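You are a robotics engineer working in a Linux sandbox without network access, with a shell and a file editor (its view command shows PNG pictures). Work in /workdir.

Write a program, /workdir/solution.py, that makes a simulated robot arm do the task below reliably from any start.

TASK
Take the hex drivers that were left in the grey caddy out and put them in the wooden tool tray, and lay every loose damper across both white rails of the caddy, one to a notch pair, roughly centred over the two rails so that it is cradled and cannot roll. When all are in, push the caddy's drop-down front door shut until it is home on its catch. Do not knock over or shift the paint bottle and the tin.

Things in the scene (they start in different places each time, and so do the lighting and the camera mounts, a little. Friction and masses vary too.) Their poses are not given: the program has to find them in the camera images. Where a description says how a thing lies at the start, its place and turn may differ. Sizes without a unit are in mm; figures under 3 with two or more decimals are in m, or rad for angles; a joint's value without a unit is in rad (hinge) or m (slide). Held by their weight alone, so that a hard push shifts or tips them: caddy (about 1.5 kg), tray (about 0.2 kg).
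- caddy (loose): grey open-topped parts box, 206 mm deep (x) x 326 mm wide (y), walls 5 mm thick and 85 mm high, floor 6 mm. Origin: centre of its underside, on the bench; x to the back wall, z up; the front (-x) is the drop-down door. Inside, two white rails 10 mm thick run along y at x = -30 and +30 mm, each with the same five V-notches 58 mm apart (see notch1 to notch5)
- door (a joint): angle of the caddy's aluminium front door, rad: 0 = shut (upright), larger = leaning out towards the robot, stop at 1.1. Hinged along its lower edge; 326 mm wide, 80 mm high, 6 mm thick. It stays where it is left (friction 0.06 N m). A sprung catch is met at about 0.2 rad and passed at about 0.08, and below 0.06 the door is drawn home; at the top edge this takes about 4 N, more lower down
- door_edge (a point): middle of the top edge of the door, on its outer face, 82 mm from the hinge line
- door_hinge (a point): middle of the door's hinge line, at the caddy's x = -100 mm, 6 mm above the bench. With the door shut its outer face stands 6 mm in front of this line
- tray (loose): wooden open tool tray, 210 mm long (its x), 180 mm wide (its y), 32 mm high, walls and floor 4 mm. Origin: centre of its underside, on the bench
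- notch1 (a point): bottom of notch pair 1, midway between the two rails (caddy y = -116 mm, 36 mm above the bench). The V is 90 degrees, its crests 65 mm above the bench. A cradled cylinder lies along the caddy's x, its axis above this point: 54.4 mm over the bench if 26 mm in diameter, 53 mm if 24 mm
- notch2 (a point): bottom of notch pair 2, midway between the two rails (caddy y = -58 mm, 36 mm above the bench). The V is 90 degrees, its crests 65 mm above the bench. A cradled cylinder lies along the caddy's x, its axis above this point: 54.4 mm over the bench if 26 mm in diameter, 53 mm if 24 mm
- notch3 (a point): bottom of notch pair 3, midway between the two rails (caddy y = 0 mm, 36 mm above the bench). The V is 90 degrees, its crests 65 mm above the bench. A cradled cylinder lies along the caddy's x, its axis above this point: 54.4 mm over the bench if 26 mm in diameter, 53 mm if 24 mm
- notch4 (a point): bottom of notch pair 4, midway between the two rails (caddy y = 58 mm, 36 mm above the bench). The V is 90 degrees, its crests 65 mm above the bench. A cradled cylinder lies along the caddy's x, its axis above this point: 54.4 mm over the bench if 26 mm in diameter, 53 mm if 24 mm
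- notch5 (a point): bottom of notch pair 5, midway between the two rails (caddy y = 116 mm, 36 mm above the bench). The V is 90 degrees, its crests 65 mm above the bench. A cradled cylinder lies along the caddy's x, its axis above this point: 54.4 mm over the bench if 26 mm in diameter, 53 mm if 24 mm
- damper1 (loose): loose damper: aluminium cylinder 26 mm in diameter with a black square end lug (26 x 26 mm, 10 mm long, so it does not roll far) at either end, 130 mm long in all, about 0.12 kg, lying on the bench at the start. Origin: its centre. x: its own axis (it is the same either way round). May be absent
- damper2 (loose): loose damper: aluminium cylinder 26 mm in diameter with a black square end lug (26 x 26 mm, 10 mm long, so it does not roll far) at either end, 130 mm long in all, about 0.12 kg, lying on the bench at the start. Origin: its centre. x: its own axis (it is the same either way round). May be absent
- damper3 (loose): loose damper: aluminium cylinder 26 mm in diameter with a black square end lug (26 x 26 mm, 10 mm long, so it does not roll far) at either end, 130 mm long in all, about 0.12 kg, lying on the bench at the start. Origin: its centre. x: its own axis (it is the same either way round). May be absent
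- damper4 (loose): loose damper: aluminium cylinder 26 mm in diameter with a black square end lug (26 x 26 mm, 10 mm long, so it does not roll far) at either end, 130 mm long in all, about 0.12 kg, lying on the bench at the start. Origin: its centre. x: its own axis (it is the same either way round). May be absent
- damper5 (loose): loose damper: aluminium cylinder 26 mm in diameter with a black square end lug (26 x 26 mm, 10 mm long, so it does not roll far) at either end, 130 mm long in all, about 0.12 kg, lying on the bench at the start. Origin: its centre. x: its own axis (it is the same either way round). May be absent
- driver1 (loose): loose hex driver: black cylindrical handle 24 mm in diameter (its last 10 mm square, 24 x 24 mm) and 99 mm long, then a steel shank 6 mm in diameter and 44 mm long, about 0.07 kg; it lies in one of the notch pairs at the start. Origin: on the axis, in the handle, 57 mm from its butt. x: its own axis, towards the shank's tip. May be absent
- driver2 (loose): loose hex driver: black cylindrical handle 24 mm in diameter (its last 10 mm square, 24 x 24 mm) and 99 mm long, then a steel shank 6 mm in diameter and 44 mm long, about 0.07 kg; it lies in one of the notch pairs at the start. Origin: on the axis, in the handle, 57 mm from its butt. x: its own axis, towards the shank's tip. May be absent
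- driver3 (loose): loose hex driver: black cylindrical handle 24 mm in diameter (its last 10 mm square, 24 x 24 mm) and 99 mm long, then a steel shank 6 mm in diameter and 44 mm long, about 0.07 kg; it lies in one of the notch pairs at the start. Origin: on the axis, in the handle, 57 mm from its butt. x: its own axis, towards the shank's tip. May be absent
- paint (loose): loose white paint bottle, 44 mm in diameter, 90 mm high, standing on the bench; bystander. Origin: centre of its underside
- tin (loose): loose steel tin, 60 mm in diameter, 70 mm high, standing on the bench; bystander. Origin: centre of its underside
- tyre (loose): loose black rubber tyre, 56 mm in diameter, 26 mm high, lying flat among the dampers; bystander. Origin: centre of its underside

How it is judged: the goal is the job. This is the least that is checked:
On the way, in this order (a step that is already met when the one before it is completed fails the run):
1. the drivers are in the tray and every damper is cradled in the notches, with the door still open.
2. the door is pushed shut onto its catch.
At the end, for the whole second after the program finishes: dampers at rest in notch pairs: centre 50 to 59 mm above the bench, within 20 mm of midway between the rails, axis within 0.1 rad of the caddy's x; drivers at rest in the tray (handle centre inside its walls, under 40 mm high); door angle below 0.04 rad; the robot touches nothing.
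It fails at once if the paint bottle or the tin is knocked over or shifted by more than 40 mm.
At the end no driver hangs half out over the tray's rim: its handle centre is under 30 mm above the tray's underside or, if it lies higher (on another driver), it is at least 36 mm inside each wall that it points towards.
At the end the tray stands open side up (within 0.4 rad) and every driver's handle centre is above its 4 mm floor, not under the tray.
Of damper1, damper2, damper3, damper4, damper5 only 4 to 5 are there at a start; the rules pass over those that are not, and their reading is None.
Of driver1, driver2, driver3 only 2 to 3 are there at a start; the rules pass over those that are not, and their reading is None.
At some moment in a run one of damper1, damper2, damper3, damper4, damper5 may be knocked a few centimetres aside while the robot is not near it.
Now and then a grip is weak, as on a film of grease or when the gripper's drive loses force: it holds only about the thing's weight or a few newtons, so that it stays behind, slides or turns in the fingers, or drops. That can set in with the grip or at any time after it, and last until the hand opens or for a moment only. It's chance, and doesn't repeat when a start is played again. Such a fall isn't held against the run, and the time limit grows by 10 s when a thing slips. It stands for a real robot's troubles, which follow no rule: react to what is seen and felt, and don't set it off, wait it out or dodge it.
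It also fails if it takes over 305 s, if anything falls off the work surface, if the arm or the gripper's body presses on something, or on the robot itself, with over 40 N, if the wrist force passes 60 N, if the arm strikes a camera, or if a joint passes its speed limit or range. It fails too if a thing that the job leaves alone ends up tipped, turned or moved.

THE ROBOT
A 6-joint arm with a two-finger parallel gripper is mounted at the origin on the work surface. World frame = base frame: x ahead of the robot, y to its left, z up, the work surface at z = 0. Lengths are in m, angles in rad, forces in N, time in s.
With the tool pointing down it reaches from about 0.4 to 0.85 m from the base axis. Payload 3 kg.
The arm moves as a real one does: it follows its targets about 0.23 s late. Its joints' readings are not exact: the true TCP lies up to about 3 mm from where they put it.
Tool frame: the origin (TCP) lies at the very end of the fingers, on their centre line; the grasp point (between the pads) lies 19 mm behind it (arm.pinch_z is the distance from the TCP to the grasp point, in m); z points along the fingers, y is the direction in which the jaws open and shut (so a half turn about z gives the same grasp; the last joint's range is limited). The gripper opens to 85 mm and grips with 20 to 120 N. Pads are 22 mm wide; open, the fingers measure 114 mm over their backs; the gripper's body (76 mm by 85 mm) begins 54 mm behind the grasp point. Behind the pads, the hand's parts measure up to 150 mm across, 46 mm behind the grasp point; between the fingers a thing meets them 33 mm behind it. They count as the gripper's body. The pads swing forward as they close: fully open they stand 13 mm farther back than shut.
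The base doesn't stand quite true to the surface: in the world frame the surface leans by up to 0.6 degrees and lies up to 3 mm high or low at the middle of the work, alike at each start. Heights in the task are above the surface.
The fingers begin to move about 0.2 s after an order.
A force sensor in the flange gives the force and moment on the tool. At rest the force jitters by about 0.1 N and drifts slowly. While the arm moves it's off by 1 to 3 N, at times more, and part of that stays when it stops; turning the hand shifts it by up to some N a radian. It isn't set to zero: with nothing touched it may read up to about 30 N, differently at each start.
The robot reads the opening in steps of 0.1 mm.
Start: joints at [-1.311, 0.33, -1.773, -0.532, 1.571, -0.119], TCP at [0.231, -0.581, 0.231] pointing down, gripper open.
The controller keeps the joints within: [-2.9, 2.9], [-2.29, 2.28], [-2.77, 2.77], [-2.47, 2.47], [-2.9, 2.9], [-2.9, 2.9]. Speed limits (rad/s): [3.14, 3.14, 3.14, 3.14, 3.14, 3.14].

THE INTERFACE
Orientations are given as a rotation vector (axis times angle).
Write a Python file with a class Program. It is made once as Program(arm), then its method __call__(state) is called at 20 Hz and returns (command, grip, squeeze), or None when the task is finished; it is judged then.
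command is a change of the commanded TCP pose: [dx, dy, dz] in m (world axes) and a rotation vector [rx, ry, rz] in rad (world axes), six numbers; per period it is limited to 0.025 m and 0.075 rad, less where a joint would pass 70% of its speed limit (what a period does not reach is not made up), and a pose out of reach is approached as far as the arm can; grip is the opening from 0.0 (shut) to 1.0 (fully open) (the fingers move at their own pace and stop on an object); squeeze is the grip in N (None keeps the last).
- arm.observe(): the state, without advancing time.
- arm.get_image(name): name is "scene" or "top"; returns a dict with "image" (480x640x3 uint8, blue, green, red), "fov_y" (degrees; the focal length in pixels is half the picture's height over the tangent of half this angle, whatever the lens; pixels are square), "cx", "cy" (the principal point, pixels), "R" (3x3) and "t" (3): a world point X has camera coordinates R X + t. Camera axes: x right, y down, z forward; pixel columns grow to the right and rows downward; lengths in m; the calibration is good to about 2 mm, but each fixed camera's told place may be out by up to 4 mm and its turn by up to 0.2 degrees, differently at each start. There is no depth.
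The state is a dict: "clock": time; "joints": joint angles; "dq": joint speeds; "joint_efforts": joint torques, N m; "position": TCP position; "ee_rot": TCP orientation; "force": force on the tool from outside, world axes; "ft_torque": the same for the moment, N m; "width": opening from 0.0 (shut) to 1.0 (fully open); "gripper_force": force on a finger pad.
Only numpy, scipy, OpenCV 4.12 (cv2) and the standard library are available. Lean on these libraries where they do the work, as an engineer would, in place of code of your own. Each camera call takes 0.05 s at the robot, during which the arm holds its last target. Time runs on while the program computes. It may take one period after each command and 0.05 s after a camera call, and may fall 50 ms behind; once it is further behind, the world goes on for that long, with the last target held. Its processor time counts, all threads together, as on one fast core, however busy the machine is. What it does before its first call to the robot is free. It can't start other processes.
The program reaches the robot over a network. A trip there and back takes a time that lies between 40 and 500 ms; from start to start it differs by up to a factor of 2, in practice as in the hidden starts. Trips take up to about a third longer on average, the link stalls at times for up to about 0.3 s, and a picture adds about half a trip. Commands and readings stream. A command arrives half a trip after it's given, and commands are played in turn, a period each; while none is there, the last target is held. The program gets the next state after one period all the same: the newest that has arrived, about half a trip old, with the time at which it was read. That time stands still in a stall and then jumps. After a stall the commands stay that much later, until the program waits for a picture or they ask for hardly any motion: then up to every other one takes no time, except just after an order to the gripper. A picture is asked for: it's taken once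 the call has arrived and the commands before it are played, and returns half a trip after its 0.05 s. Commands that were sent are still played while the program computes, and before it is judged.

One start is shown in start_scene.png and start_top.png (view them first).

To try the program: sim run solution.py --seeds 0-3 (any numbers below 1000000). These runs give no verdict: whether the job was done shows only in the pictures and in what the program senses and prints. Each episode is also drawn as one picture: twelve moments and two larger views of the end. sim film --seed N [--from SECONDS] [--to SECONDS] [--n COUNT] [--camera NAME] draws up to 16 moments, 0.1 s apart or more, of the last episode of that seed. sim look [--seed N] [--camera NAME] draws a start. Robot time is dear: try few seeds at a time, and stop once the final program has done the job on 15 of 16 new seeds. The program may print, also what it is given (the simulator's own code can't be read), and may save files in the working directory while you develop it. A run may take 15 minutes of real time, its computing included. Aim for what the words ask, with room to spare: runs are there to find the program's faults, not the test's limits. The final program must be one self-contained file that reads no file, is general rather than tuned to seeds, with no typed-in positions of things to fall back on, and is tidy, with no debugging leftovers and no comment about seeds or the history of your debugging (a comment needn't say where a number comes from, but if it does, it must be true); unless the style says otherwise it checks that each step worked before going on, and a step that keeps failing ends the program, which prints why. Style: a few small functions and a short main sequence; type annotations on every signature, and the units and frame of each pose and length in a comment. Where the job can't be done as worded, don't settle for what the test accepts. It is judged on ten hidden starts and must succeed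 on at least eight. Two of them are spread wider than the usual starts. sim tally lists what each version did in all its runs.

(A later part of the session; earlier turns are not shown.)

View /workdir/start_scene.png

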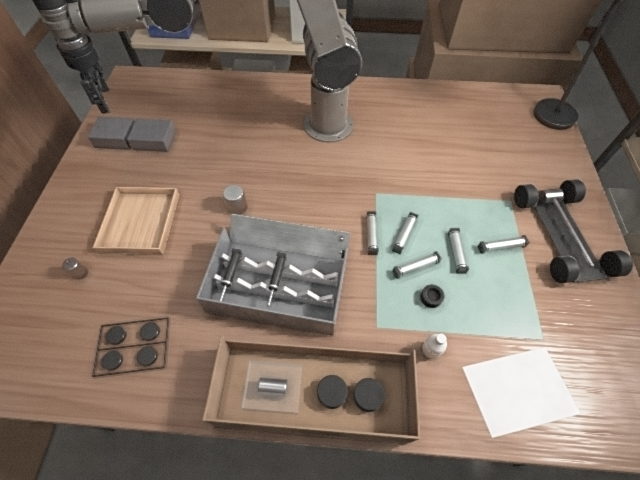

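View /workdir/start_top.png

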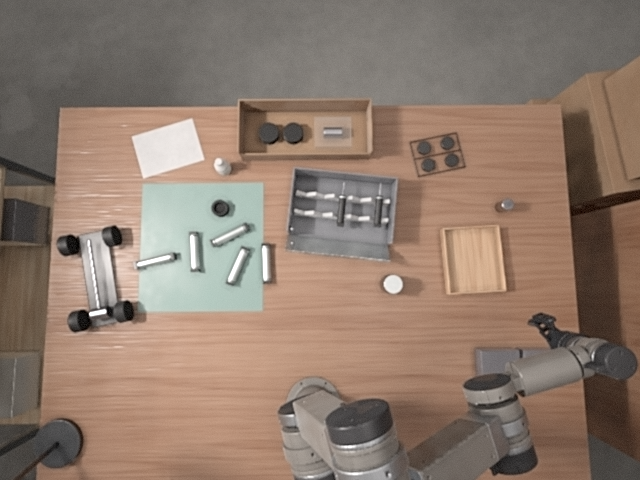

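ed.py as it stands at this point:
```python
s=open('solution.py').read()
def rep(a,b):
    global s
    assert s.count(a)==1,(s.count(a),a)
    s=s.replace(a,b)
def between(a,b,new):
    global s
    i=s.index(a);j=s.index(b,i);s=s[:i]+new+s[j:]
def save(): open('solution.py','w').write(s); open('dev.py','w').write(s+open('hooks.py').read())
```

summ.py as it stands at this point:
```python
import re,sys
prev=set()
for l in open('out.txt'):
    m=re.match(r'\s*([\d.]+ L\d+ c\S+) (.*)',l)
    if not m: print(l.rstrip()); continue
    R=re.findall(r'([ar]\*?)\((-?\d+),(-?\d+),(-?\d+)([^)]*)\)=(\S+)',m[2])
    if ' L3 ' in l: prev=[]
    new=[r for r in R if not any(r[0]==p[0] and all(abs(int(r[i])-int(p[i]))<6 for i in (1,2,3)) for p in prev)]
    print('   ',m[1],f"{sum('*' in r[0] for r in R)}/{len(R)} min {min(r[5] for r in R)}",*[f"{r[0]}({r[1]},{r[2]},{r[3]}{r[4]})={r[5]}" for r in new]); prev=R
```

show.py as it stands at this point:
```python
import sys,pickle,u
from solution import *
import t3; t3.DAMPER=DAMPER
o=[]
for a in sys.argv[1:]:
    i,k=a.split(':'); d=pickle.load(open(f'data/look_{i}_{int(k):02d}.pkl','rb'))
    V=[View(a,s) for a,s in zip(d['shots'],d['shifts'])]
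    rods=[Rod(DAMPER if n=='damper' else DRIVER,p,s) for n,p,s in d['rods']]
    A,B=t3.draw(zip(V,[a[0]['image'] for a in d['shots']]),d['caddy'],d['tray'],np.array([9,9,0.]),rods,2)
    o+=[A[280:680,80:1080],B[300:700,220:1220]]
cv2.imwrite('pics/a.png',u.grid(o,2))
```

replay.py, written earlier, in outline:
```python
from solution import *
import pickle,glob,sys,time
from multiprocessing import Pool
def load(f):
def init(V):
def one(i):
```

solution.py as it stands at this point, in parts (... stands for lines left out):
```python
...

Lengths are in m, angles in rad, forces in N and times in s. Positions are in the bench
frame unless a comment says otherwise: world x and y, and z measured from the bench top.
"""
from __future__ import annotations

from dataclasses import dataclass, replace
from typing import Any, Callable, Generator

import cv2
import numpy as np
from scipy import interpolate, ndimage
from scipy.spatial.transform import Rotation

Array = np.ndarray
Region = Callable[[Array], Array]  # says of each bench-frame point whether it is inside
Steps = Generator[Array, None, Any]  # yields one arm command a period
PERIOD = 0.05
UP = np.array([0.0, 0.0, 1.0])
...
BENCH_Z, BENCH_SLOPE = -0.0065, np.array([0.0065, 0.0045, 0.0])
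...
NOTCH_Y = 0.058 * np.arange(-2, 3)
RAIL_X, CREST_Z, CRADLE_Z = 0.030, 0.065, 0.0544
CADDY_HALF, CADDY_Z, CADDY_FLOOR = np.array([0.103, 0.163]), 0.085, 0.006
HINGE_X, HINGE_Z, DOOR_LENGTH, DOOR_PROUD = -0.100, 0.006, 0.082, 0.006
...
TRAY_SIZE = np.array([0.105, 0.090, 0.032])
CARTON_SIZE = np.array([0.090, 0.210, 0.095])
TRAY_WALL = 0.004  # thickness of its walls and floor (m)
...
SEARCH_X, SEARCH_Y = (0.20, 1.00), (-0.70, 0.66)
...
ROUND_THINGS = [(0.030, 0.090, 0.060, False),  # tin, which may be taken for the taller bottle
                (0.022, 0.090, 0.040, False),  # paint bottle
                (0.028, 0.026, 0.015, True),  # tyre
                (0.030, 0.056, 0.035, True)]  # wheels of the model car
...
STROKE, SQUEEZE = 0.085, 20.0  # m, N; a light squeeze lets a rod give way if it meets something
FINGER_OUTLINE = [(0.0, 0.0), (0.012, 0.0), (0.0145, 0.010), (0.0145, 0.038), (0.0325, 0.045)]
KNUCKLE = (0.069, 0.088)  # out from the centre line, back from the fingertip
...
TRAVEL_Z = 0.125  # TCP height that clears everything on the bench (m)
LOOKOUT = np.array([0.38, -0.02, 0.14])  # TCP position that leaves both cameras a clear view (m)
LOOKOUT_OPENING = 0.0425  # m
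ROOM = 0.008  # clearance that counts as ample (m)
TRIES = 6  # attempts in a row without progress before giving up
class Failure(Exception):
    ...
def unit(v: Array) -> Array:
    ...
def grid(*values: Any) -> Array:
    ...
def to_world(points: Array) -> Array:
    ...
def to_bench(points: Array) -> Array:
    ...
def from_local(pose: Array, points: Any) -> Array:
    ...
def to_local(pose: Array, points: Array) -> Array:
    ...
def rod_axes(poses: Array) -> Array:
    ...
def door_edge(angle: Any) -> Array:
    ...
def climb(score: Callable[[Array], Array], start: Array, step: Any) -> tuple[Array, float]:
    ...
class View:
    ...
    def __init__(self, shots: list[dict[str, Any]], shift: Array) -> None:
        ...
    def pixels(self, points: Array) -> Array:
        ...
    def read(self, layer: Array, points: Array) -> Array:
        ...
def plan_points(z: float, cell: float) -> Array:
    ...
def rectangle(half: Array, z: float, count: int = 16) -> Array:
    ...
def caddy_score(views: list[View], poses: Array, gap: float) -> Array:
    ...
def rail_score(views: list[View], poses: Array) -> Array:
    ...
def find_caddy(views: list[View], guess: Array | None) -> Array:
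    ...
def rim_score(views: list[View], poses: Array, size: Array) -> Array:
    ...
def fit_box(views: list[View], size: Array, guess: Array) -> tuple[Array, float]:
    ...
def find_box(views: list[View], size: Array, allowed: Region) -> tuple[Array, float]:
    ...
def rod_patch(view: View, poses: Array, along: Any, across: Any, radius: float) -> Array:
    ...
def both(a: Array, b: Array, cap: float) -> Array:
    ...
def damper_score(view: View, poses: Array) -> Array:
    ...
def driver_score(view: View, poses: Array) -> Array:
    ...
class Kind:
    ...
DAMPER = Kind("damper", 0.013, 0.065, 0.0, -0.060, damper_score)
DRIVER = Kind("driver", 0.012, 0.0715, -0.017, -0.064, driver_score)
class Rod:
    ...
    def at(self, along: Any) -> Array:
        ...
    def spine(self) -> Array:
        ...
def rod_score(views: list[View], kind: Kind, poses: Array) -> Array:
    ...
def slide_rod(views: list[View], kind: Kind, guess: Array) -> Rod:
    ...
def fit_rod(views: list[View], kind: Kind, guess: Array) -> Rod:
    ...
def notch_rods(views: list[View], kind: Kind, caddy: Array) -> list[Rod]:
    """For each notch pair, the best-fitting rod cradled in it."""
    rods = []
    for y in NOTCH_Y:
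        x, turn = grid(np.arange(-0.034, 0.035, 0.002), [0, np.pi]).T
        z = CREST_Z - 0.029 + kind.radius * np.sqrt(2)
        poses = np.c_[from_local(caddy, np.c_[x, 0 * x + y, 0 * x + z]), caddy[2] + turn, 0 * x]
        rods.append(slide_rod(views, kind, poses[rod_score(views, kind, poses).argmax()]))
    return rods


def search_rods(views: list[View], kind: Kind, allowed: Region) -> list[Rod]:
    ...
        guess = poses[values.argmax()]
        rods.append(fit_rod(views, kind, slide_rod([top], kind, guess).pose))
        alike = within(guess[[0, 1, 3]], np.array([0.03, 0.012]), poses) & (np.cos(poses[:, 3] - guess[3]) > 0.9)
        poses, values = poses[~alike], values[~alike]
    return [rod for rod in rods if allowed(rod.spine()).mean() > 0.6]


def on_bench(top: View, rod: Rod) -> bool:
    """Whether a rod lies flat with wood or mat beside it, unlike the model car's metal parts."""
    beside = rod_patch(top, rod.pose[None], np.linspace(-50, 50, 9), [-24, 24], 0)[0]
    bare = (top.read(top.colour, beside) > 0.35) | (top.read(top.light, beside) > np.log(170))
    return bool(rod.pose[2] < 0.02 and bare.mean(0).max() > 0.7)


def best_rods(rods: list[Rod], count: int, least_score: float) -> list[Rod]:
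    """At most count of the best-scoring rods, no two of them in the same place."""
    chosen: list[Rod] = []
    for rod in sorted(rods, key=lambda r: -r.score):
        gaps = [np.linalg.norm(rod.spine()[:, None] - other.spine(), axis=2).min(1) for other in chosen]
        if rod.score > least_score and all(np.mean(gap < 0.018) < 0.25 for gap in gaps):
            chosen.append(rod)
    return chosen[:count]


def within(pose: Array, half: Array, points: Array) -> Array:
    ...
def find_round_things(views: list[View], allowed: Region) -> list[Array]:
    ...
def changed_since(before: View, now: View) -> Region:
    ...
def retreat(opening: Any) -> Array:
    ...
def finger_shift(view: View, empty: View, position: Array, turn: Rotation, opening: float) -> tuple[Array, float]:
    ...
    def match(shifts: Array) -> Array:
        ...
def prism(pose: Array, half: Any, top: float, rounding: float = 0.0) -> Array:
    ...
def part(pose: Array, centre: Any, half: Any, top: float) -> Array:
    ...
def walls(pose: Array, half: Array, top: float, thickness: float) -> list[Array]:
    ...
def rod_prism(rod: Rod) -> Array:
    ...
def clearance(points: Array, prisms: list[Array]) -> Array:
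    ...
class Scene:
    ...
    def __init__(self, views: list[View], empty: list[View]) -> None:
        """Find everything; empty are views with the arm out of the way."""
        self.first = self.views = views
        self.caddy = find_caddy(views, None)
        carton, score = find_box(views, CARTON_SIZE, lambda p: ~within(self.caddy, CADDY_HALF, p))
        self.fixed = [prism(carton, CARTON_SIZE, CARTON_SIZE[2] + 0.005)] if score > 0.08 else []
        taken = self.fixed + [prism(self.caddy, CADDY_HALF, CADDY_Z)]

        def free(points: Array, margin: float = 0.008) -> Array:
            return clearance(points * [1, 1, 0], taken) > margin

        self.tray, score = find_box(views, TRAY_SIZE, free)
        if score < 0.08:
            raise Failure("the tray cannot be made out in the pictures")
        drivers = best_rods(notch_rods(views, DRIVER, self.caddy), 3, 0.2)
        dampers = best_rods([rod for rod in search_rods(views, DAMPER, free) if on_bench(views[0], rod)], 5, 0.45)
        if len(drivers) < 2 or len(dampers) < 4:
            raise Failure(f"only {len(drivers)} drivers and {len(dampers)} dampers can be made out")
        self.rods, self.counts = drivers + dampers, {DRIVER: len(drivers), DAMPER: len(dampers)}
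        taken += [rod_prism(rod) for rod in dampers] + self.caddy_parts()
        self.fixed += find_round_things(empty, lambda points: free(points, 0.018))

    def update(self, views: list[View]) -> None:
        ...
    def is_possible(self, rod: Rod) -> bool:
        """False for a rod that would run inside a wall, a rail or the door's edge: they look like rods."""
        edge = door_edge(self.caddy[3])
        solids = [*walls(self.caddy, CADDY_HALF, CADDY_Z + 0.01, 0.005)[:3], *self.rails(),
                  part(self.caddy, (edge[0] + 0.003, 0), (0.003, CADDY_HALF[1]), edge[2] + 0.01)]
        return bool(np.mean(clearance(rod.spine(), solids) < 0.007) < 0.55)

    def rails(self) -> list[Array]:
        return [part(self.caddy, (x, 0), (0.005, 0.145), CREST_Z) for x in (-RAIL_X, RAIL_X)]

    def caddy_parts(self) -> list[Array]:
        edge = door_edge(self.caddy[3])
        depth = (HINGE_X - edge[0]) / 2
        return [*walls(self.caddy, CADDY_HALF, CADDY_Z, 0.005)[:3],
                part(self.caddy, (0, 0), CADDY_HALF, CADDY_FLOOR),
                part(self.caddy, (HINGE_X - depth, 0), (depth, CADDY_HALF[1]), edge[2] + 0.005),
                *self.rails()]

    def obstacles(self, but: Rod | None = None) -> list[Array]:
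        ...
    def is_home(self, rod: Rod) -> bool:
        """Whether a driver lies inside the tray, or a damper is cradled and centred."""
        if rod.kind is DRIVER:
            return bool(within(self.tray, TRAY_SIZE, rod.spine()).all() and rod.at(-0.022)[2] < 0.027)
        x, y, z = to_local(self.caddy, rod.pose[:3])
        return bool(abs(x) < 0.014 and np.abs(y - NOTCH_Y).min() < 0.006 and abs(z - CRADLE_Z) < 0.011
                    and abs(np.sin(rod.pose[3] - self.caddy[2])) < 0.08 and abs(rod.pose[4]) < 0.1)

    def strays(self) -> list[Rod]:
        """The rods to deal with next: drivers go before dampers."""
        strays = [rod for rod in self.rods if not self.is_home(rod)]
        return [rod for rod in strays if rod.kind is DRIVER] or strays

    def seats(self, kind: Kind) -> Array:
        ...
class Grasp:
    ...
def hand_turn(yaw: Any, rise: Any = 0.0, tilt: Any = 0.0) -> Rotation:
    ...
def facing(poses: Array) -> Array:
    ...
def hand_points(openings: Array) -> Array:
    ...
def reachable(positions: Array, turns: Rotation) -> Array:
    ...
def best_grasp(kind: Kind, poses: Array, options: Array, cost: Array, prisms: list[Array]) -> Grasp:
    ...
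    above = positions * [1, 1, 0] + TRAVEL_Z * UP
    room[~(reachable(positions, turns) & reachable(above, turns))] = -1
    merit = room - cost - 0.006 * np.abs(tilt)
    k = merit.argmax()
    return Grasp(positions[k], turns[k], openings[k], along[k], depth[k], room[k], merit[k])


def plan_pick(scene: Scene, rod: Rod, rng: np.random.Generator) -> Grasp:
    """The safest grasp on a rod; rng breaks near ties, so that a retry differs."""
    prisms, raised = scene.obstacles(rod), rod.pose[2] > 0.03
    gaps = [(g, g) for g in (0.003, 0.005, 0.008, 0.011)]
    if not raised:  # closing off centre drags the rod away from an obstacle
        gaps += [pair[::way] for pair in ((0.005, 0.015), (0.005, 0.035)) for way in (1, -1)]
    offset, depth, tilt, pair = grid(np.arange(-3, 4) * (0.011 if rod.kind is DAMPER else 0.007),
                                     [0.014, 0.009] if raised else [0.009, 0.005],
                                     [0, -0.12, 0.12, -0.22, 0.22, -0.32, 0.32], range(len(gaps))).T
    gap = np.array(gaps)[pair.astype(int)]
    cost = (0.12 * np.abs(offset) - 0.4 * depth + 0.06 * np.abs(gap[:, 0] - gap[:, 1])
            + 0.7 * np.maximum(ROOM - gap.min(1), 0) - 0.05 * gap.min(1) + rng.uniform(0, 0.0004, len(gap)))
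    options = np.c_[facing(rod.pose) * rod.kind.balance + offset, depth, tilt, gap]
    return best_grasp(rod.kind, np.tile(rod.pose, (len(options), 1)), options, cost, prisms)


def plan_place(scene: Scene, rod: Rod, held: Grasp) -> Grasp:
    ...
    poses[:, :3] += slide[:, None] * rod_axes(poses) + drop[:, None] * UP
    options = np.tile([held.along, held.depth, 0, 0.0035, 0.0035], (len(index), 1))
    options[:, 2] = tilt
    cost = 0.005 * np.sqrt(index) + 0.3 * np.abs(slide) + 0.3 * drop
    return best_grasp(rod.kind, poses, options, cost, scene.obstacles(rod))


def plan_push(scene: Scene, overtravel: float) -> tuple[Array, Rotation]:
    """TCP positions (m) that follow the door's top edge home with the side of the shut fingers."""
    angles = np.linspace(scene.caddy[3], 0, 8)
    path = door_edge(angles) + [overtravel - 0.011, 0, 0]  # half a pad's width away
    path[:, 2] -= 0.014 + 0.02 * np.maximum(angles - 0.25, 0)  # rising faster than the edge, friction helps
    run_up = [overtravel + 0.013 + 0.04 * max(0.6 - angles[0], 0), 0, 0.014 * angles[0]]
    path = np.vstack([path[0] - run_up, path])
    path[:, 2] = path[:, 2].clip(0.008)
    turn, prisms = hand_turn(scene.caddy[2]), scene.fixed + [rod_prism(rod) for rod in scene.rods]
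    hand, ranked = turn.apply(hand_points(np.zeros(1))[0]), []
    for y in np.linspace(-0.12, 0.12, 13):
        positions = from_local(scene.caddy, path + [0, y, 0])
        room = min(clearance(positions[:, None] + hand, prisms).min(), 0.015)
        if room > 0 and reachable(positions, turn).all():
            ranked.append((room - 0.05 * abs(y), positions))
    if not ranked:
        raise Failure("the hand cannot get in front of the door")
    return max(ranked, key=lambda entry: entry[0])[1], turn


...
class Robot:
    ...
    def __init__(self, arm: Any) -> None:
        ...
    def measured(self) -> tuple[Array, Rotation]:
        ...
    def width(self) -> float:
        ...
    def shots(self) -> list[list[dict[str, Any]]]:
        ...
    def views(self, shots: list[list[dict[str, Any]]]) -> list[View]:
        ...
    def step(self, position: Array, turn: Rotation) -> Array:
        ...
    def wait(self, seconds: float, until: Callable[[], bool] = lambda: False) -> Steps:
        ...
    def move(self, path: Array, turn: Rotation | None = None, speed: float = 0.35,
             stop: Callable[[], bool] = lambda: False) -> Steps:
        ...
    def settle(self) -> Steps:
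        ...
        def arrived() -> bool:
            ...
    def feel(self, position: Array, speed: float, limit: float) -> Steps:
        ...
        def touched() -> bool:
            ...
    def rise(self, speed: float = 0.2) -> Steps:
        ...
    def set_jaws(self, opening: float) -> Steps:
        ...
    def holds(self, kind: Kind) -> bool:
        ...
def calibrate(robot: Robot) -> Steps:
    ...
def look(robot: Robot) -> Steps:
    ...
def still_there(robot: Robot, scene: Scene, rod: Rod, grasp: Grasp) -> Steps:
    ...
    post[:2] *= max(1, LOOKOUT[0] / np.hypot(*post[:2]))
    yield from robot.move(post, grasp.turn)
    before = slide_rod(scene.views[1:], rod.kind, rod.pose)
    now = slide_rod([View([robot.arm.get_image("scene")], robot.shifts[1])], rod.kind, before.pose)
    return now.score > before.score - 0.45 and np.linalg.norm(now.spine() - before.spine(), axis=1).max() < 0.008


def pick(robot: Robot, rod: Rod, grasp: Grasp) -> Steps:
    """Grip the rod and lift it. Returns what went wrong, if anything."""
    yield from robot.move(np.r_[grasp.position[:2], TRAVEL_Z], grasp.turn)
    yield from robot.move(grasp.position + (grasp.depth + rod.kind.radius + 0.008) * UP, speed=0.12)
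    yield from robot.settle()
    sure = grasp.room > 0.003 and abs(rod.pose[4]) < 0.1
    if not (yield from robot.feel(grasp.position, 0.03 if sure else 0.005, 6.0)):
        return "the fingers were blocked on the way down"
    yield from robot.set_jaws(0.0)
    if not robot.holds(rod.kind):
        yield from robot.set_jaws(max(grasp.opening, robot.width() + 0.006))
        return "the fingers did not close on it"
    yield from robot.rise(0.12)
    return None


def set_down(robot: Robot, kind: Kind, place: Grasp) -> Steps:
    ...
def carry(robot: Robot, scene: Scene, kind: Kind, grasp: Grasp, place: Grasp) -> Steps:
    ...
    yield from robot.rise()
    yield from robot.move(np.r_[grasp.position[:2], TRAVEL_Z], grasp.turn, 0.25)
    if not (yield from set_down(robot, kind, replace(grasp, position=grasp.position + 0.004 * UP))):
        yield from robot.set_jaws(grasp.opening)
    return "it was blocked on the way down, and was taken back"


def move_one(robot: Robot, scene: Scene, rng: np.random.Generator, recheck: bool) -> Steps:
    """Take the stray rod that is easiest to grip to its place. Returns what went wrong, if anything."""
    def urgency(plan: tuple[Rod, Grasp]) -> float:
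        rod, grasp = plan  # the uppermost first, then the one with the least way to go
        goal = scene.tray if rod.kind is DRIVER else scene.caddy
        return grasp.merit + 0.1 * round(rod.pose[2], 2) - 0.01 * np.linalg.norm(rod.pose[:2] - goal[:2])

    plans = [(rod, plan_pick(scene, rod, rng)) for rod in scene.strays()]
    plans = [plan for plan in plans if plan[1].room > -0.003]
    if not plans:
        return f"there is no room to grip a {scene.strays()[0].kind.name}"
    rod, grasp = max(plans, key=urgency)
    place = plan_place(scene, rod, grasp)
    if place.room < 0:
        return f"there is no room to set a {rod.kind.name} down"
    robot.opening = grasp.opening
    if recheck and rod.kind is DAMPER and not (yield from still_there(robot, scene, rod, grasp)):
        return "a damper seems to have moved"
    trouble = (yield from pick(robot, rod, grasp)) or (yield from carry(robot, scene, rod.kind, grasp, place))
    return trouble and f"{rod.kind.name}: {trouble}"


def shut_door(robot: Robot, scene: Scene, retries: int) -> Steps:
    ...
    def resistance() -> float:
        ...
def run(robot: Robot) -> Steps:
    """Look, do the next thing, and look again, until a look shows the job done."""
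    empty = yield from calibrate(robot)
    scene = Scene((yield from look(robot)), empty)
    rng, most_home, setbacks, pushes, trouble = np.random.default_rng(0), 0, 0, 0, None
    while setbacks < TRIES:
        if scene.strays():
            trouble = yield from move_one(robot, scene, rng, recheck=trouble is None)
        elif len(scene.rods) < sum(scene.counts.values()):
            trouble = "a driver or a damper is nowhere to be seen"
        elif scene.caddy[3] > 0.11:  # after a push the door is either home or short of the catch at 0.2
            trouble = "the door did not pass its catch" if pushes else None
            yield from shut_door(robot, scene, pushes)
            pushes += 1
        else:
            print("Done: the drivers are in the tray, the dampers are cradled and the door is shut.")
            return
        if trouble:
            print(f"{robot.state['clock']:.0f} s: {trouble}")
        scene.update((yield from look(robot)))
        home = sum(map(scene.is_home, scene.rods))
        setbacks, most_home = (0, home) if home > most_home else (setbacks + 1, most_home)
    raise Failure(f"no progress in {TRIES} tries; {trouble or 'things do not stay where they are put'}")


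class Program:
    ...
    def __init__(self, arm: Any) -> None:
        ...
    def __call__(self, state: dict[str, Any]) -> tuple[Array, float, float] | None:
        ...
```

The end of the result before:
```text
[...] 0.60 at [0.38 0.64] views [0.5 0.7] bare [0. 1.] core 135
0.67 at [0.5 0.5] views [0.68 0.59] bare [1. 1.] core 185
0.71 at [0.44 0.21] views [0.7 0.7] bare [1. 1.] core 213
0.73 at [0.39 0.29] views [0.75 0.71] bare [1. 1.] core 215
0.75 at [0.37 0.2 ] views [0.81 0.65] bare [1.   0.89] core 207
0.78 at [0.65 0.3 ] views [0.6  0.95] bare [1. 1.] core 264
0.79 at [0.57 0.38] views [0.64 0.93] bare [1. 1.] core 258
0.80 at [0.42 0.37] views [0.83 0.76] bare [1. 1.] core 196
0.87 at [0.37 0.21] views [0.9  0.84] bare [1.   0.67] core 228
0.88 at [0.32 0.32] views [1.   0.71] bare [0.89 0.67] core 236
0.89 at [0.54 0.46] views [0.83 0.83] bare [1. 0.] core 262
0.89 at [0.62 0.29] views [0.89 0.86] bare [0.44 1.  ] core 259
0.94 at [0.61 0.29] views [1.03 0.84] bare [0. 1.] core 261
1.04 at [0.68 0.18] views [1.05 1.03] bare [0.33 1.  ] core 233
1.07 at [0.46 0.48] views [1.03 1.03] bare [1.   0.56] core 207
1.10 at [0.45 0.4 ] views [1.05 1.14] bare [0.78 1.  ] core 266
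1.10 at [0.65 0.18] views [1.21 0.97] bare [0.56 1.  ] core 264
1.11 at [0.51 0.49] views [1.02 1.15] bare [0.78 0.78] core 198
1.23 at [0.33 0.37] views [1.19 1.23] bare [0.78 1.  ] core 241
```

```bash
cd /workdir; python3 - <<'E'
from ed import *
between("def on_bench","def best_rods",'''def is_loose_damper(top: View, rod: Rod) -> bool:
    """Whether a find is a damper on the bench, not a glint on the mat's edge or the dark model car."""
    patch = rod_patch(top, rod.pose[None], np.linspace(-45, 45, 9), [-22, 0, 22], 0)[0]
    pale = top.read(top.light, patch) > np.log(165)
    bare = (pale | (top.read(top.colour, patch) > 0.35))[:, ::2]
    clear = (rod.score + damper_score(top, rod.pose[None])[0]) / 2 > 0.48
    return bool(clear and rod.pose[2] < 0.02 and (bare.mean() > 0.7 or pale[:, 1].mean() > 0.7))


''')
rep("        dampers = best_rods([rod for rod in search_rods(views, DAMPER, free) if on_bench(views[0], rod)], 5, 0.45)",
"        dampers = best_rods([rod for rod in search_rods(views, DAMPER, free) if is_loose_damper(views[0], rod)], 5, 0.33)")
rep("        rods.append(slide_rod(views, kind, poses[rod_score(views, kind, poses).argmax()]))",
"""        rod = slide_rod(views, kind, poses[rod_score(views, kind, poses).argmax()])
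        rods.append(replace(rod, score=rod.score + 0.06))  # likelier than a pose in mid-air beside it""")
save()
E
sed -i 's/on_bench/is_loose_damper/' replay.py; OMP_NUM_THREADS=1 python3 replay.py cal | cut -c1-50; sim run dev.py --seeds 5-8 > out.txt; python3 summ.py
```

```text
[2, 4] [1.1  1.06 1.04 1.04] [-0.38 -0.37  0.69  0
[3, 5] [1.03 0.95 0.82 0.75 0.67] [ 0.63 -0.2   0.
[3, 5] [1.13 1.11 1.07 0.98 0.95] [ 0.73 -0.43  0.
[2, 4] [1.05 0.99 0.99 0.97] [ 0.65 -0.47 -0.34  0
[2, 4] [0.89 0.89 0.88 0.82] [-0.43 -0.3   0.72  0
[2, 4] [0.94 0.89 0.86 0.59] [-0.34 -0.13  0.67  0
[3, 5] [1.14 1.08 0.91 0.87 0.82] [ 0.7  -0.13  0.
[2, 4] [1.14 1.07 0.92 0.57] [-0.44 -0.27  0.69  0
[3, 4] [1.14 1.09 1.07 1.07] [ 0.62 -0.31  0.71  0
[2, 5] [1.13 1.   0.94 0.83 0.79] [ 0.57 -0.22 -0.
[3, 5] [1.1  1.03 1.03 0.96 0.87] [ 0.7  -0.45  0.
[2, 5] [1.23 0.97 0.95 0.95 0.92] [-0.43 -0.35  0.
[2, 5] [1.29 1.08 1.04 1.02 0.91] [ 0.66 -0.08 -0.
[3, 5] [1.19 1.13 0.95 0.9  0.87] [ 0.8  -0.36  0.
[2, 5] [1.06 0.99 0.9  0.85 0.8 ] [ 0.69 -0.19 -0.
[3, 5] [0.99 0.87 0.78 0.73 0.71] [ 0.71 -0.34  0.
seed 5: ran (175.47 s, 24.1 s of it while the program computed)
  peaks (forces smoothed over 0.04 s; joint_speed as a share of its limit): {'wrist_N': 6.19, 'joint_speed': 0.5}
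  printed:
    id 27815 shifts [-0.8  0.2  0.   0.2]
    13.0 L3 c(629,-161,-0.054,d0.45) 0/8 min 0.53 a(-4,385,13)=0.91 a(-90,400,13)=1.08 a(-256,416,13)=0.81 a(-213,558,13)=0.87 a(-93,593,13)=1.14 r(16,-115,53)=0.71 r(12,1,53)=0.53 r(18,59,53)=0.65
    31.9 L4 c(629,-161,-0.054,d0.45) 1/8 min 0.67 r*(-1,-50,16)=1.00
    48.6 L5 c(629,-161,-0.054,d0.45) 2/8 min 0.71 r*(-1,-0,16)=1.05
    65.5 L6 c(629,-160,-0.056,d0.45) 3/8 min 0.72 a(-73,555,13)=1.16 r*(-2,52,16)=0.72
    85.2 L7 c(629,-160,-0.055,d0.45) 4/8 min 0.71 a*(1,-115,54)=0.99
    104.7 L8 c(629,-160,-0.054,d0.45) 5/8 min 0.71 a*(2,-56,54)=0.96
    123.4 L9 c(629,-160,-0.055,d0.46) 6/8 min 0.72 a*(2,1,54)=0.93
    142.4 L10 c(629,-160,-0.055,d0.45) 7/8 min 0.71 a*(1,58,54)=0.92
    161.1 L11 c(629,-160,-0.055,d0.45) 8/8 min 0.71 a*(2,116,54)=1.02
    170.4 L12 c(631,-160,-0.052,d0.04) 8/8 min 0.69
    Done: the drivers are in the tray, the dampers are cradled and the door is shut.
seed 6: ran (138.94 s, 16.79 s of it while the program computed)
  peaks (forces smoothed over 0.04 s; joint_speed as a share of its limit): {'wrist_N': 6.17, 'joint_speed': 0.5}
  printed:
    id 27814 shifts [0.  0.6 0.8 0.6]
    13.0 L3 c(650,-170,-0.026,d0.74) 0/6 min 0.60 a(-277,395,13)=0.87 a(-51,456,13)=0.95 a(-120,563,13)=0.89 a(-246,636,13)=0.60 r(18,1,53)=0.68 r(17,59,53)=0.70
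    32.0 L4 c(650,-170,-0.026,d0.74) 1/6 min 0.68 a(-237,700,13)=0.68 r*(1,-50,16)=1.01
    48.6 L5 c(651,-170,-0.026,d0.75) 2/6 min 0.67 r*(3,-0,16)=0.99
    67.2 L6 c(651,-170,-0.025,d0.75) 3/6 min 0.68 a*(4,-114,54)=0.96
    86.3 L7 c(651,-170,-0.025,d0.75) 4/6 min 0.68 a*(2,-57,54)=0.94
    105.3 L8 c(651,-170,-0.025,d0.75) 5/6 min 0.69 a*(1,1,54)=0.93
    125.1 L9 c(651,-170,-0.026,d0.75) 6/6 min 0.94 a*(4,60,54)=0.94
    134.6 L10 c(654,-169,-0.027,d0.03) 6/6 min 0.97
    Done: the drivers are in the tray, the dampers are cradled and the door is shut.
seed 7: ran (131.17 s, 16.41 s of it while the program computed)
  peaks (forces smoothed over 0.04 s; joint_speed as a share of its limit): {'wrist_N': 5.31, 'joint_speed': 0.55}
  printed:
    id 27816 shifts [-0.4  0.5  1.  -0.5]
    13.0 L3 c(615,-38,-0.065,d0.76) 0/6 min 0.58 a(-199,160,13)=0.58 a(-149,257,13)=1.14 a(-23,335,13)=1.07 a(-307,429,13)=0.92 r(17,1,53)=0.70 r(16,59,53)=0.67
    31.1 L4 c(616,-38,-0.066,d0.77) 1/5 min 0.57 r*(1,-49,16)=1.04
    47.1 L5 c(616,-37,-0.066,d0.77) 2/6 min 0.57 a(-197,226,13)=1.12 r*(-1,0,16)=0.97
    63.7 L6 c(617,-37,-0.075,d0.39) 3/6 min 0.92 a*(1,-114,54)=1.02
    81.4 L7 c(617,-37,-0.074,d0.39) 4/6 min 0.92 a*(0,-56,54)=0.98
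    99.2 L8 c(617,-37,-0.075,d0.39) 5/6 min 0.92 a*(0,3,54)=1.00
    117.9 L9 c(617,-37,-0.075,d0.39) 6/6 min 0.95 a*(2,60,54)=1.04
    126.8 L10 c(620,-37,-0.074,d0.04) 6/6 min 0.95
    Done: the drivers are in the tray, the dampers are cradled and the door is shut.
seed 8: ran (126.12 s, 23.4 s of it while the program computed)
  peaks (forces smoothed over 0.04 s; joint_speed as a share of its limit): {'wrist_N': 4.81, 'joint_speed': 0.59}
  printed:
    id 27818 shifts [-1.  -0.2  0.4  1.8]
    12.7 L3 c(636,-24,0.073,d0.46) 0/7 min 0.61 a(-42,256,13)=1.08 a(-202,358,13)=1.09 a(-32,358,13)=1.14 a(-103,442,13)=1.07 r(10,-115,53)=0.61 r(19,1,53)=0.71 r(10,60,53)=0.67
    31.7 L4 c(636,-24,0.073,d0.46) 1/7 min 0.62 a(-31,324,13)=1.03 r*(-1,-55,16)=0.99
    47.9 L5 c(636,-24,0.071,d0.46) 2/7 min 0.69 r*(-2,-1,16)=1.07
    64.9 L6 c(636,-24,0.071,d0.46) 3/7 min 0.84 r*(-1,45,16)=0.84
    83.3 L7 c(636,-24,0.073,d0.46) 4/7 min 0.84 a*(-2,-113,54)=1.06
    101.3 L8 c(636,-24,0.073,d0.46) 5/7 min 0.84 a*(3,-55,54)=1.00
    101 s: there is no room to grip a damper
    104.7 L9 c(636,-24,0.073,d0.46) 5/7 min 0.84
    105 s: there is no room to grip a damper
    108.2 L10 c(636,-24,0.073,d0.46) 5/7 min 0.84
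    108 s: there is no room to grip a damper
    111.7 L11 c(636,-24,0.073,d0.46) 5/7 min 0.84
    112 s: there is no room to grip a damper
    115.1 L12 c(636,-24,0.071,d0.47) 5/7 min 0.84
    115 s: there is no room to grip a damper
    118.7 L13 c(636,-24,0.073,d0.46) 5/7 min 0.84
    119 s: there is no room to grip a damper
    122.2 L14 c(636,-24,0.073,d0.46) 5/7 min 0.84
    Gave up: no progress in 6 tries; there is no room to grip a damper.
seed 5 drawn, picture: /workdir/pics/film_52_5.png
seed 6 drawn, picture: /workdir/pics/film_52_6.png
seed 7 drawn, picture: /workdir/pics/film_52_7.png
seed 8 drawn, picture: /workdir/pics/film_52_8.png
4 run
```

```bash
cd /workdir; python3 show.py 27816:4 27816:5 27818:8
```

View /workdir/pics/a.png

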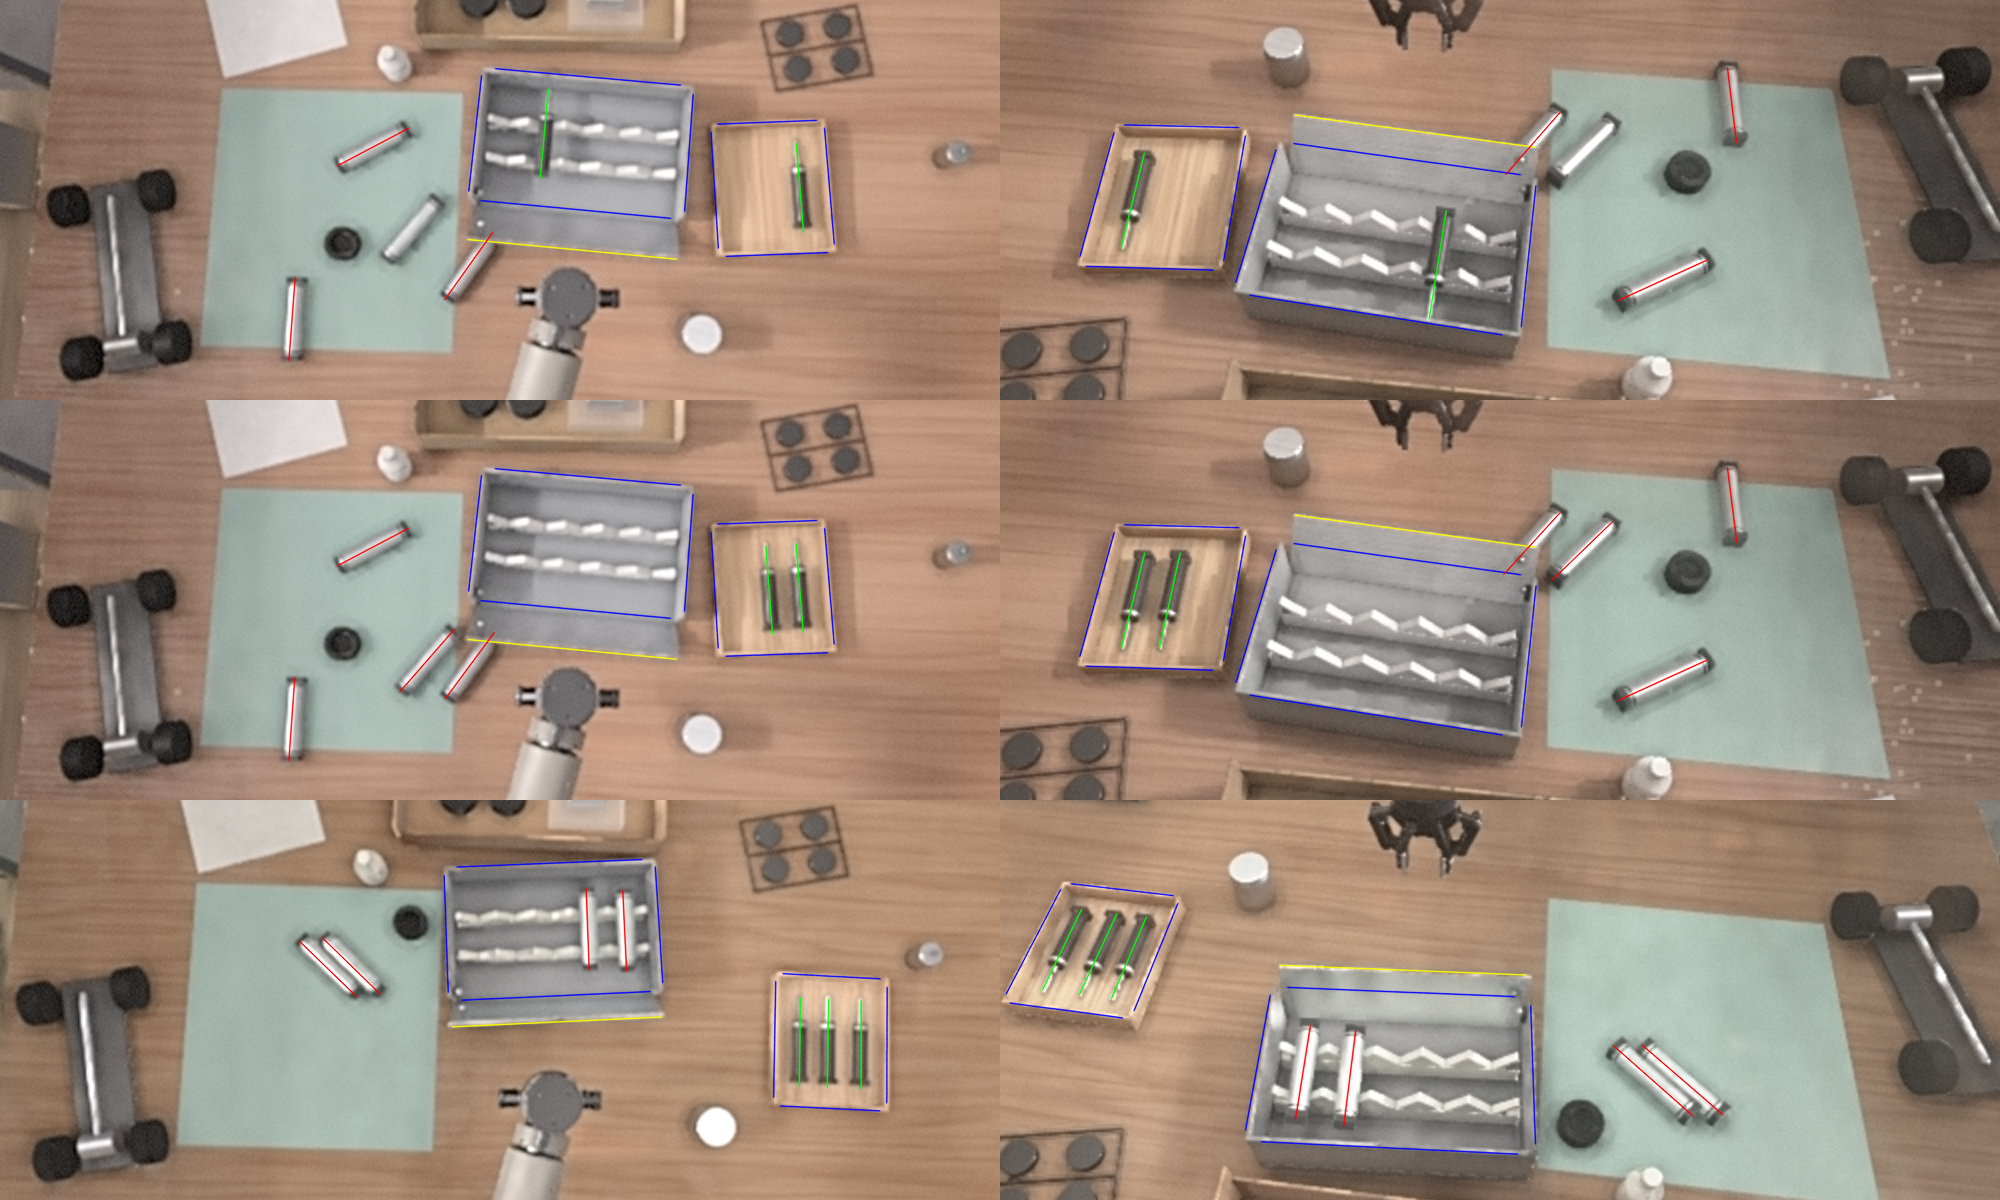

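```bash
cd /workdir; python3 - <<'E'
from ed import *
rep('''def plan_pick(scene: Scene, rod: Rod, rng: np.random.Generator) -> Grasp:''','''def plan_pick(rod: Rod, prisms: list[Array], rng: np.random.Generator) -> Grasp:''')
rep("prisms, raised = scene.obstacles(rod), rod.pose[2] > 0.03","raised = rod.pose[2] > 0.03")
rep('''        edge = door_edge(self.caddy[3])
        depth = (HINGE_X - edge[0]) / 2
        return [*walls(self.caddy, CADDY_HALF, CADDY_Z, 0.005)[:3],
                part(self.caddy, (0, 0), CADDY_HALF, CADDY_FLOOR),
                part(self.caddy, (HINGE_X - depth, 0), (depth, CADDY_HALF[1]), edge[2] + 0.005),
                *self.rails()]
''','''        return [*walls(self.caddy, CADDY_HALF, CADDY_Z, 0.005)[:3], *self.rails(), self.door(),
                part(self.caddy, (0, 0), CADDY_HALF, CADDY_FLOOR)]
''')
rep("    def rails(self)",'''    def door(self) -> Array:
        """A prism around the door and the space that it overhangs."""
        edge = door_edge(self.caddy[3])
        depth = (HINGE_X - edge[0]) / 2
        return part(self.caddy, (HINGE_X - depth, 0), (depth, CADDY_HALF[1]), edge[2] + 0.005)

    def rails(self)''')
rep("def plan_push",'''def plan_draw_out(scene: Scene, rod: Rod, grasp: Grasp) -> Array:
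    """The shortest level shift (m) that brings a gripped rod out from under the door; mostly zero."""
    length, heading = grid(np.arange(0, 0.06, 0.01), np.arange(12) * np.pi / 6).T
    shifts = np.c_[length * np.cos(heading), length * np.sin(heading), 0 * length]
    spines = rod.spine() + shifts[:, None]
    overhang = np.minimum(clearance(spines, [scene.door()]).min(1) - rod.kind.radius - 0.008, 0)
    if overhang[0] == 0 or rod.pose[2] > 0.03:
        return np.zeros(3)
    hand = grasp.position + grasp.turn.apply(hand_points(np.array([2 * rod.kind.radius]))[0])
    prisms = scene.obstacles(rod)
    room = np.minimum(clearance(hand + shifts[:, None], prisms).min(1),
                      clearance(spines, prisms).min(1) - rod.kind.radius)
    return shifts[(overhang + np.minimum(room, 0.004) - 0.1 * length).argmax()]


def plan_nudges(scene: Scene, rod: Rod, rng: np.random.Generator) -> Iterator[tuple[float, Array, Rotation]]:
    """Ways to push a boxed-in rod lengthwise with the shut fingers to where it can be gripped.

    Each is (merit, TCP start and end in m, hand orientation).
    """
    prisms, hand = scene.obstacles(rod), hand_points(np.zeros(1))[0]
    level = np.r_[rod.pose[:4], 0]
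    across = level + [0, 0, 0, np.pi / 2, 0]
    yaw = across[3] + np.pi * (facing(across) < 0)
    for way, distance in grid([-1, 1], [0.04, 0.07, 0.11, 0.15]):
        axis, reach = way * rod_axes(level), rod.kind.half_length
        ahead = level[:3] + np.outer(np.linspace(reach, reach + distance, 20), axis)
        if clearance(ahead, prisms).min() < rod.kind.radius - 0.004:
            continue
        gain = plan_pick(Rod(rod.kind, level + np.r_[distance * axis, 0, 0]), prisms, rng).room
        for lean, aside in grid([0, -0.25, 0.25, -0.45, 0.45], [0, -0.004, 0.004]):
            turn = hand_turn(yaw, lean)
            path = level[:3] + aside * rod_axes(across) + np.outer(np.linspace(-0.008, distance, 12) - reach - 0.0145, axis)
            path[:, 2] += 0.005 - rod.kind.radius + 0.011 * abs(lean)
            room = clearance(path[:, None] + turn.apply(hand), prisms).min()
            if min(gain, room) > 0.002 and reachable(path, turn).all():
                merit = gain + min(room, 0.006) - 0.03 * distance - 0.004 * abs(lean) - 0.2 * abs(aside)
                yield merit, path[[0, -1]], turn


def plan_push''')
rep("Callable, Generator","Callable, Generator, Iterator")
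rep('''def pick(robot: Robot, rod: Rod, grasp: Grasp) -> Steps:''','''def pick(robot: Robot, scene: Scene, rod: Rod, grasp: Grasp) -> Steps:''')
rep("    yield from robot.rise(0.12)\n",'''    shift = plan_draw_out(scene, rod, grasp)
    if shift.any():
        yield from robot.move(robot.position + shift + 0.004 * UP, speed=0.05)
    yield from robot.rise(0.12)
''')
rep("pick(robot, rod, grasp)) or","pick(robot, scene, rod, grasp)) or")
rep('''    plans = [(rod, plan_pick(scene, rod, rng)) for rod in scene.strays()]
    plans = [plan for plan in plans if plan[1].room > -0.003]
    if not plans:
        return f"there is no room to grip a {scene.strays()[0].kind.name}"
''','''    plans = [(rod, plan_pick(rod, scene.obstacles(rod), rng)) for rod in scene.strays()]
    if all(grasp.room < 0.003 for _, grasp in plans):
        nudges = [way for rod, _ in plans if rod.pose[2] < 0.03 for way in plan_nudges(scene, rod, rng)]
        if nudges:
            return (yield from nudge(robot, *max(nudges, key=lambda way: way[0])[1:]))
    plans = [(rod, grasp) for rod, grasp in plans if grasp.room > -0.003]
    if not plans:
        return f"there is no room to grip a {scene.strays()[0].kind.name}"
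''')
rep("def move_one",'''def nudge(robot: Robot, path: Array, turn: Rotation) -> Steps:
    """Push with the shut fingers from the path's start to its end (m). Returns what went wrong, if anything."""
    robot.opening = 0.0
    yield from robot.move(np.r_[path[0, :2], TRAVEL_Z], turn)
    yield from robot.move(path[0] + 0.03 * UP, speed=0.12)
    yield from robot.settle()
    if (yield from robot.feel(path[0], 0.006, 6.0)) and (yield from robot.feel(path[1], 0.03, 7.0)):
        yield from robot.move(path[1] + 0.004 * unit(path[0] - path[1]), speed=0.03)
        return None
    return "a nudge was blocked"


def move_one''')
rep('''        scene.update((yield from look(robot)))
''','''        scene.update((yield from look(robot)))
        if not scene.is_complete():  # something may have been on the move
            scene.update((yield from look(robot)))
''')
rep("elif len(scene.rods) < sum(scene.counts.values()):","elif not scene.is_complete():")
rep("    def strays(self)",'''    def is_complete(self) -> bool:
        return len(self.rods) == sum(self.counts.values())

    def strays(self)''')
save()
E
cat > t11.py <<'E'
from replay import *
rng=np.random.default_rng(0)
S,_=init(load('data/look_27818_03.pkl'));S.update(load('data/look_27818_08.pkl'))
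def rep(S,r):
    t=time.process_time();G=plan_pick(r,S.obstacles(r),rng);N=list(plan_nudges(S,r,rng));b=max(N,key=lambda w:w[0]) if N else None
    return f"room {G.room*1e3:.1f} nudges {len(N)} "+(f"{b[0]*1e3:.1f} {(to_local(S.caddy,b[1])*1e3).round().ravel()} {b[2].apply(UP)}" if b else '')+f" t{time.process_time()-t:.1f}"
for r in S.strays(): print(rep(S,r))
S,_=init(load('data/look_1623_03.pkl'));S.rods=[]
for y in (.178,.19,.2,.21,.22):
  for yaw in (0,.15):
    r=Rod(DAMPER,np.r_[from_local(S.caddy,[0,y+.065*yaw,.013]),S.caddy[2]+yaw,0]);S.rods=[r];print(y,yaw,rep(S,r))
S,_=init(load('data/look_27816_03.pkl'))
for r in S.rods: print(plan_draw_out(S,r,plan_pick(r,S.obstacles(r),rng))*1e3)
E
OMP_NUM_THREADS=1 python3 t11.py; sim run dev.py --seeds 7-10 > out.txt; python3 summ.py
```

```text
room -11.4 nudges 56 12.0 [ 35. 381.   5.  -0. 348.   5.] [-0. -0. -1.] t0.4
room -11.4 nudges 56 12.0 [-101.  304.    5.  -66.  337.    5.] [-0. -0. -1.] t0.3
0.178 0 room -0.1 nudges 0  t0.2
0.178 0.15 room -2.4 nudges 0  t0.1
0.19 0 room -2.0 nudges 0  t0.2
0.19 0.15 room -2.4 nudges 0  t0.2
0.2 0 room -1.2 nudges 0  t0.2
0.2 0.15 room 5.0 nudges 0  t0.2
0.21 0 room 2.0 nudges 0  t0.2
0.21 0.15 room 6.1 nudges 0  t0.2
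0.22 0 room 6.1 nudges 0  t0.2
0.22 0.15 room 8.0 nudges 0  t0.2
[0. 0. 0.]
[0. 0. 0.]
[0. 0. 0.]
[0. 0. 0.]
[0. 0. 0.]
[-40.   0.   0.]
seed 7: ran (131.43 s, 15.56 s of it while the program computed)
  peaks (forces smoothed over 0.04 s; joint_speed as a share of its limit): {'wrist_N': 5.25, 'joint_speed': 0.55}
  printed:
    id 6264 shifts [-0.4  0.5  1.  -0.5]
    13.0 L3 c(615,-38,-0.065,d0.76) 0/6 min 0.58 a(-199,160,13)=0.58 a(-149,257,13)=1.14 a(-23,335,13)=1.07 a(-307,429,13)=0.92 r(17,1,53)=0.70 r(16,59,53)=0.67
    31.0 L4 c(615,-38,-0.065,d0.77) 1/6 min 0.38 r*(1,-49,16)=1.04
    46.7 L5 c(616,-37,-0.066,d0.77) 2/6 min 0.57 a(-197,226,13)=1.12 r*(-1,-0,16)=0.96
    64.5 L6 c(616,-37,-0.065,d0.78) 3/6 min 0.92 a*(1,-114,54)=1.03
    81.8 L7 c(616,-37,-0.065,d0.78) 4/6 min 0.92 a*(1,-56,54)=0.99
    99.5 L8 c(616,-37,-0.064,d0.78) 5/6 min 0.92 a*(0,2,54)=0.99
    117.9 L9 c(616,-37,-0.065,d0.78) 6/6 min 0.95 a*(1,60,54)=1.04
    127.3 L10 c(618,-37,-0.062,d0.04) 6/6 min 0.95
    Done: the drivers are in the tray, the dampers are cradled and the door is shut.
seed 8: ran (166.65 s, 19.85 s of it while the program computed)
  peaks (forces smoothed over 0.04 s; joint_speed as a share of its limit): {'wrist_N': 4.77, 'joint_speed': 0.58}
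  printed:
    id 6266 shifts [-1.  -0.2  0.4  1.8]
    12.7 L3 c(636,-24,0.073,d0.46) 0/7 min 0.61 a(-42,256,13)=1.08 a(-202,358,13)=1.09 a(-32,358,13)=1.14 a(-103,442,13)=1.07 r(10,-115,53)=0.61 r(19,1,53)=0.71 r(10,60,53)=0.67
    31.7 L4 c(636,-24,0.071,d0.46) 1/7 min 0.61 a(-32,324,13)=1.02 r*(-2,-55,16)=0.99
    47.9 L5 c(636,-24,0.071,d0.46) 2/7 min 0.70 r*(-1,-1,16)=1.09
    64.9 L6 c(636,-24,0.071,d0.46) 3/7 min 0.85 r*(-1,44,16)=0.85
    83.3 L7 c(636,-24,0.073,d0.46) 4/7 min 0.85 a*(-2,-114,54)=1.07
    101.5 L8 c(636,-24,0.071,d0.47) 5/7 min 0.85 a*(3,-56,54)=1.00
    118.7 L9 c(636,-24,0.073,d0.46) 5/7 min 0.85 a(-60,294,13)=1.09
            tight [room 8.0 al -22 d 9 op 48 tilt 0.00] [room 4.6 al -22 d 9 op 33 tilt 0.00]
    136.1 L10 c(636,-24,0.073,d0.46) 6/7 min 0.85 a*(1,2,54)=1.01
    153.3 L11 c(636,-24,0.071,d0.47) 7/7 min 0.84 a*(2,60,54)=0.99
    162.5 L12 c(639,-24,0.073,d0.05) 7/7 min 0.85
    Done: the drivers are in the tray, the dampers are cradled and the door is shut.
seed 9: ran (148.52 s, 20.69 s of it while the program computed)
  peaks (forces smoothed over 0.04 s; joint_speed as a share of its limit): {'wrist_N': 9.27, 'joint_speed': 0.52}
  printed:
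    id 6267 shifts [-1.3 -1.8  1.6 -0.1]
    12.3 L3 c(621,-9,0.061,d0.41) 0/7 min 0.55 a(67,221,13)=1.13 a(-76,253,13)=0.82 a(-243,279,13)=0.94 a(-139,345,13)=1.00 a(-26,390,13)=0.79 r(6,-115,53)=0.59 r(18,59,53)=0.55
    31.5 L4 c(621,-9,0.064,d0.41) 1/7 min 0.56 r*(1,-48,16)=0.99
            tight [room 8.0 al -10 d 14 op 40 tilt 0.22] [room 6.0 al -10 d 14 op 31 tilt 0.00]
    46.9 L5 c(621,-8,0.061,d0.41) 2/7 min 0.68 a(25,262,13)=1.05 r*(1,0,16)=1.00
    64.8 L6 c(621,-8,0.061,d0.41) 3/7 min 0.78 a*(2,-116,54)=0.92
    81.6 L7 c(621,-8,0.063,d0.41) 4/7 min 0.78 a*(2,-58,54)=0.92
    98.8 L8 c(621,-8,0.064,d0.42) 5/7 min 0.79 a*(-0,0,54)=0.95
    117.5 L9 c(621,-8,0.064,d0.42) 6/7 min 0.79 a*(0,59,54)=0.97
    134.9 L10 c(622,-8,0.064,d0.42) 7/7 min 0.93 a*(0,117,54)=1.08
    144.0 L11 c(623,-8,0.064,d0.03) 7/7 min 0.93
    Done: the drivers are in the tray, the dampers are cradled and the door is shut.
seed 10: ran (165.77 s, 21.13 s of it while the program computed)
  peaks (forces smoothed over 0.04 s; joint_speed as a share of its limit): {'wrist_N': 6.45, 'joint_speed': 0.54}
  printed:
    id 6268 shifts [-0.7 -0.2  1.8  1.2]
    12.9 L3 c(606,-98,-0.084,d0.60) 0/8 min 0.70 a(25,280,13)=1.10 a(-263,284,13)=0.87 a(-29,362,13)=1.04 a(-324,359,13)=0.96 a(-215,444,13)=1.03 r(7,-115,53)=0.70 r(18,1,53)=0.70 r(12,59,53)=0.70
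    31.2 L4 c(606,-98,-0.084,d0.60) 1/8 min 0.69 a(72,274,13)=1.24 r*(-0,-51,16)=0.89
    47.4 L5 c(606,-97,-0.085,d0.60) 2/8 min 0.73 r*(-1,-0,16)=0.91
    63.4 L6 c(606,-97,-0.085,d0.60) 3/8 min 0.60 r*(-2,51,16)=0.60
    81.0 L7 c(606,-97,-0.085,d0.59) 4/8 min 0.59 a*(0,-115,54)=0.98
    98.7 L8 c(606,-97,-0.085,d0.59) 5/8 min 0.60 a*(0,-56,54)=0.94
    116.1 L9 c(606,-97,-0.085,d0.60) 6/8 min 0.60 a*(-1,1,54)=0.94
    134.3 L10 c(606,-97,-0.085,d0.60) 7/8 min 0.60 a*(2,60,54)=0.97
    152.1 L11 c(606,-97,-0.085,d0.60) 8/8 min 0.60 a*(-2,117,54)=0.98
    161.5 L12 c(608,-97,-0.086,d0.03) 8/8 min 0.59
    Done: the drivers are in the tray, the dampers are cradled and the door is shut.
seed 7 drawn, picture: /workdir/pics/film_56_7.png
seed 8 drawn, picture: /workdir/pics/film_56_8.png
seed 9 drawn, picture: /workdir/pics/film_56_9.png
seed 10 drawn, picture: /workdir/pics/film_56_10.png
4 run
```

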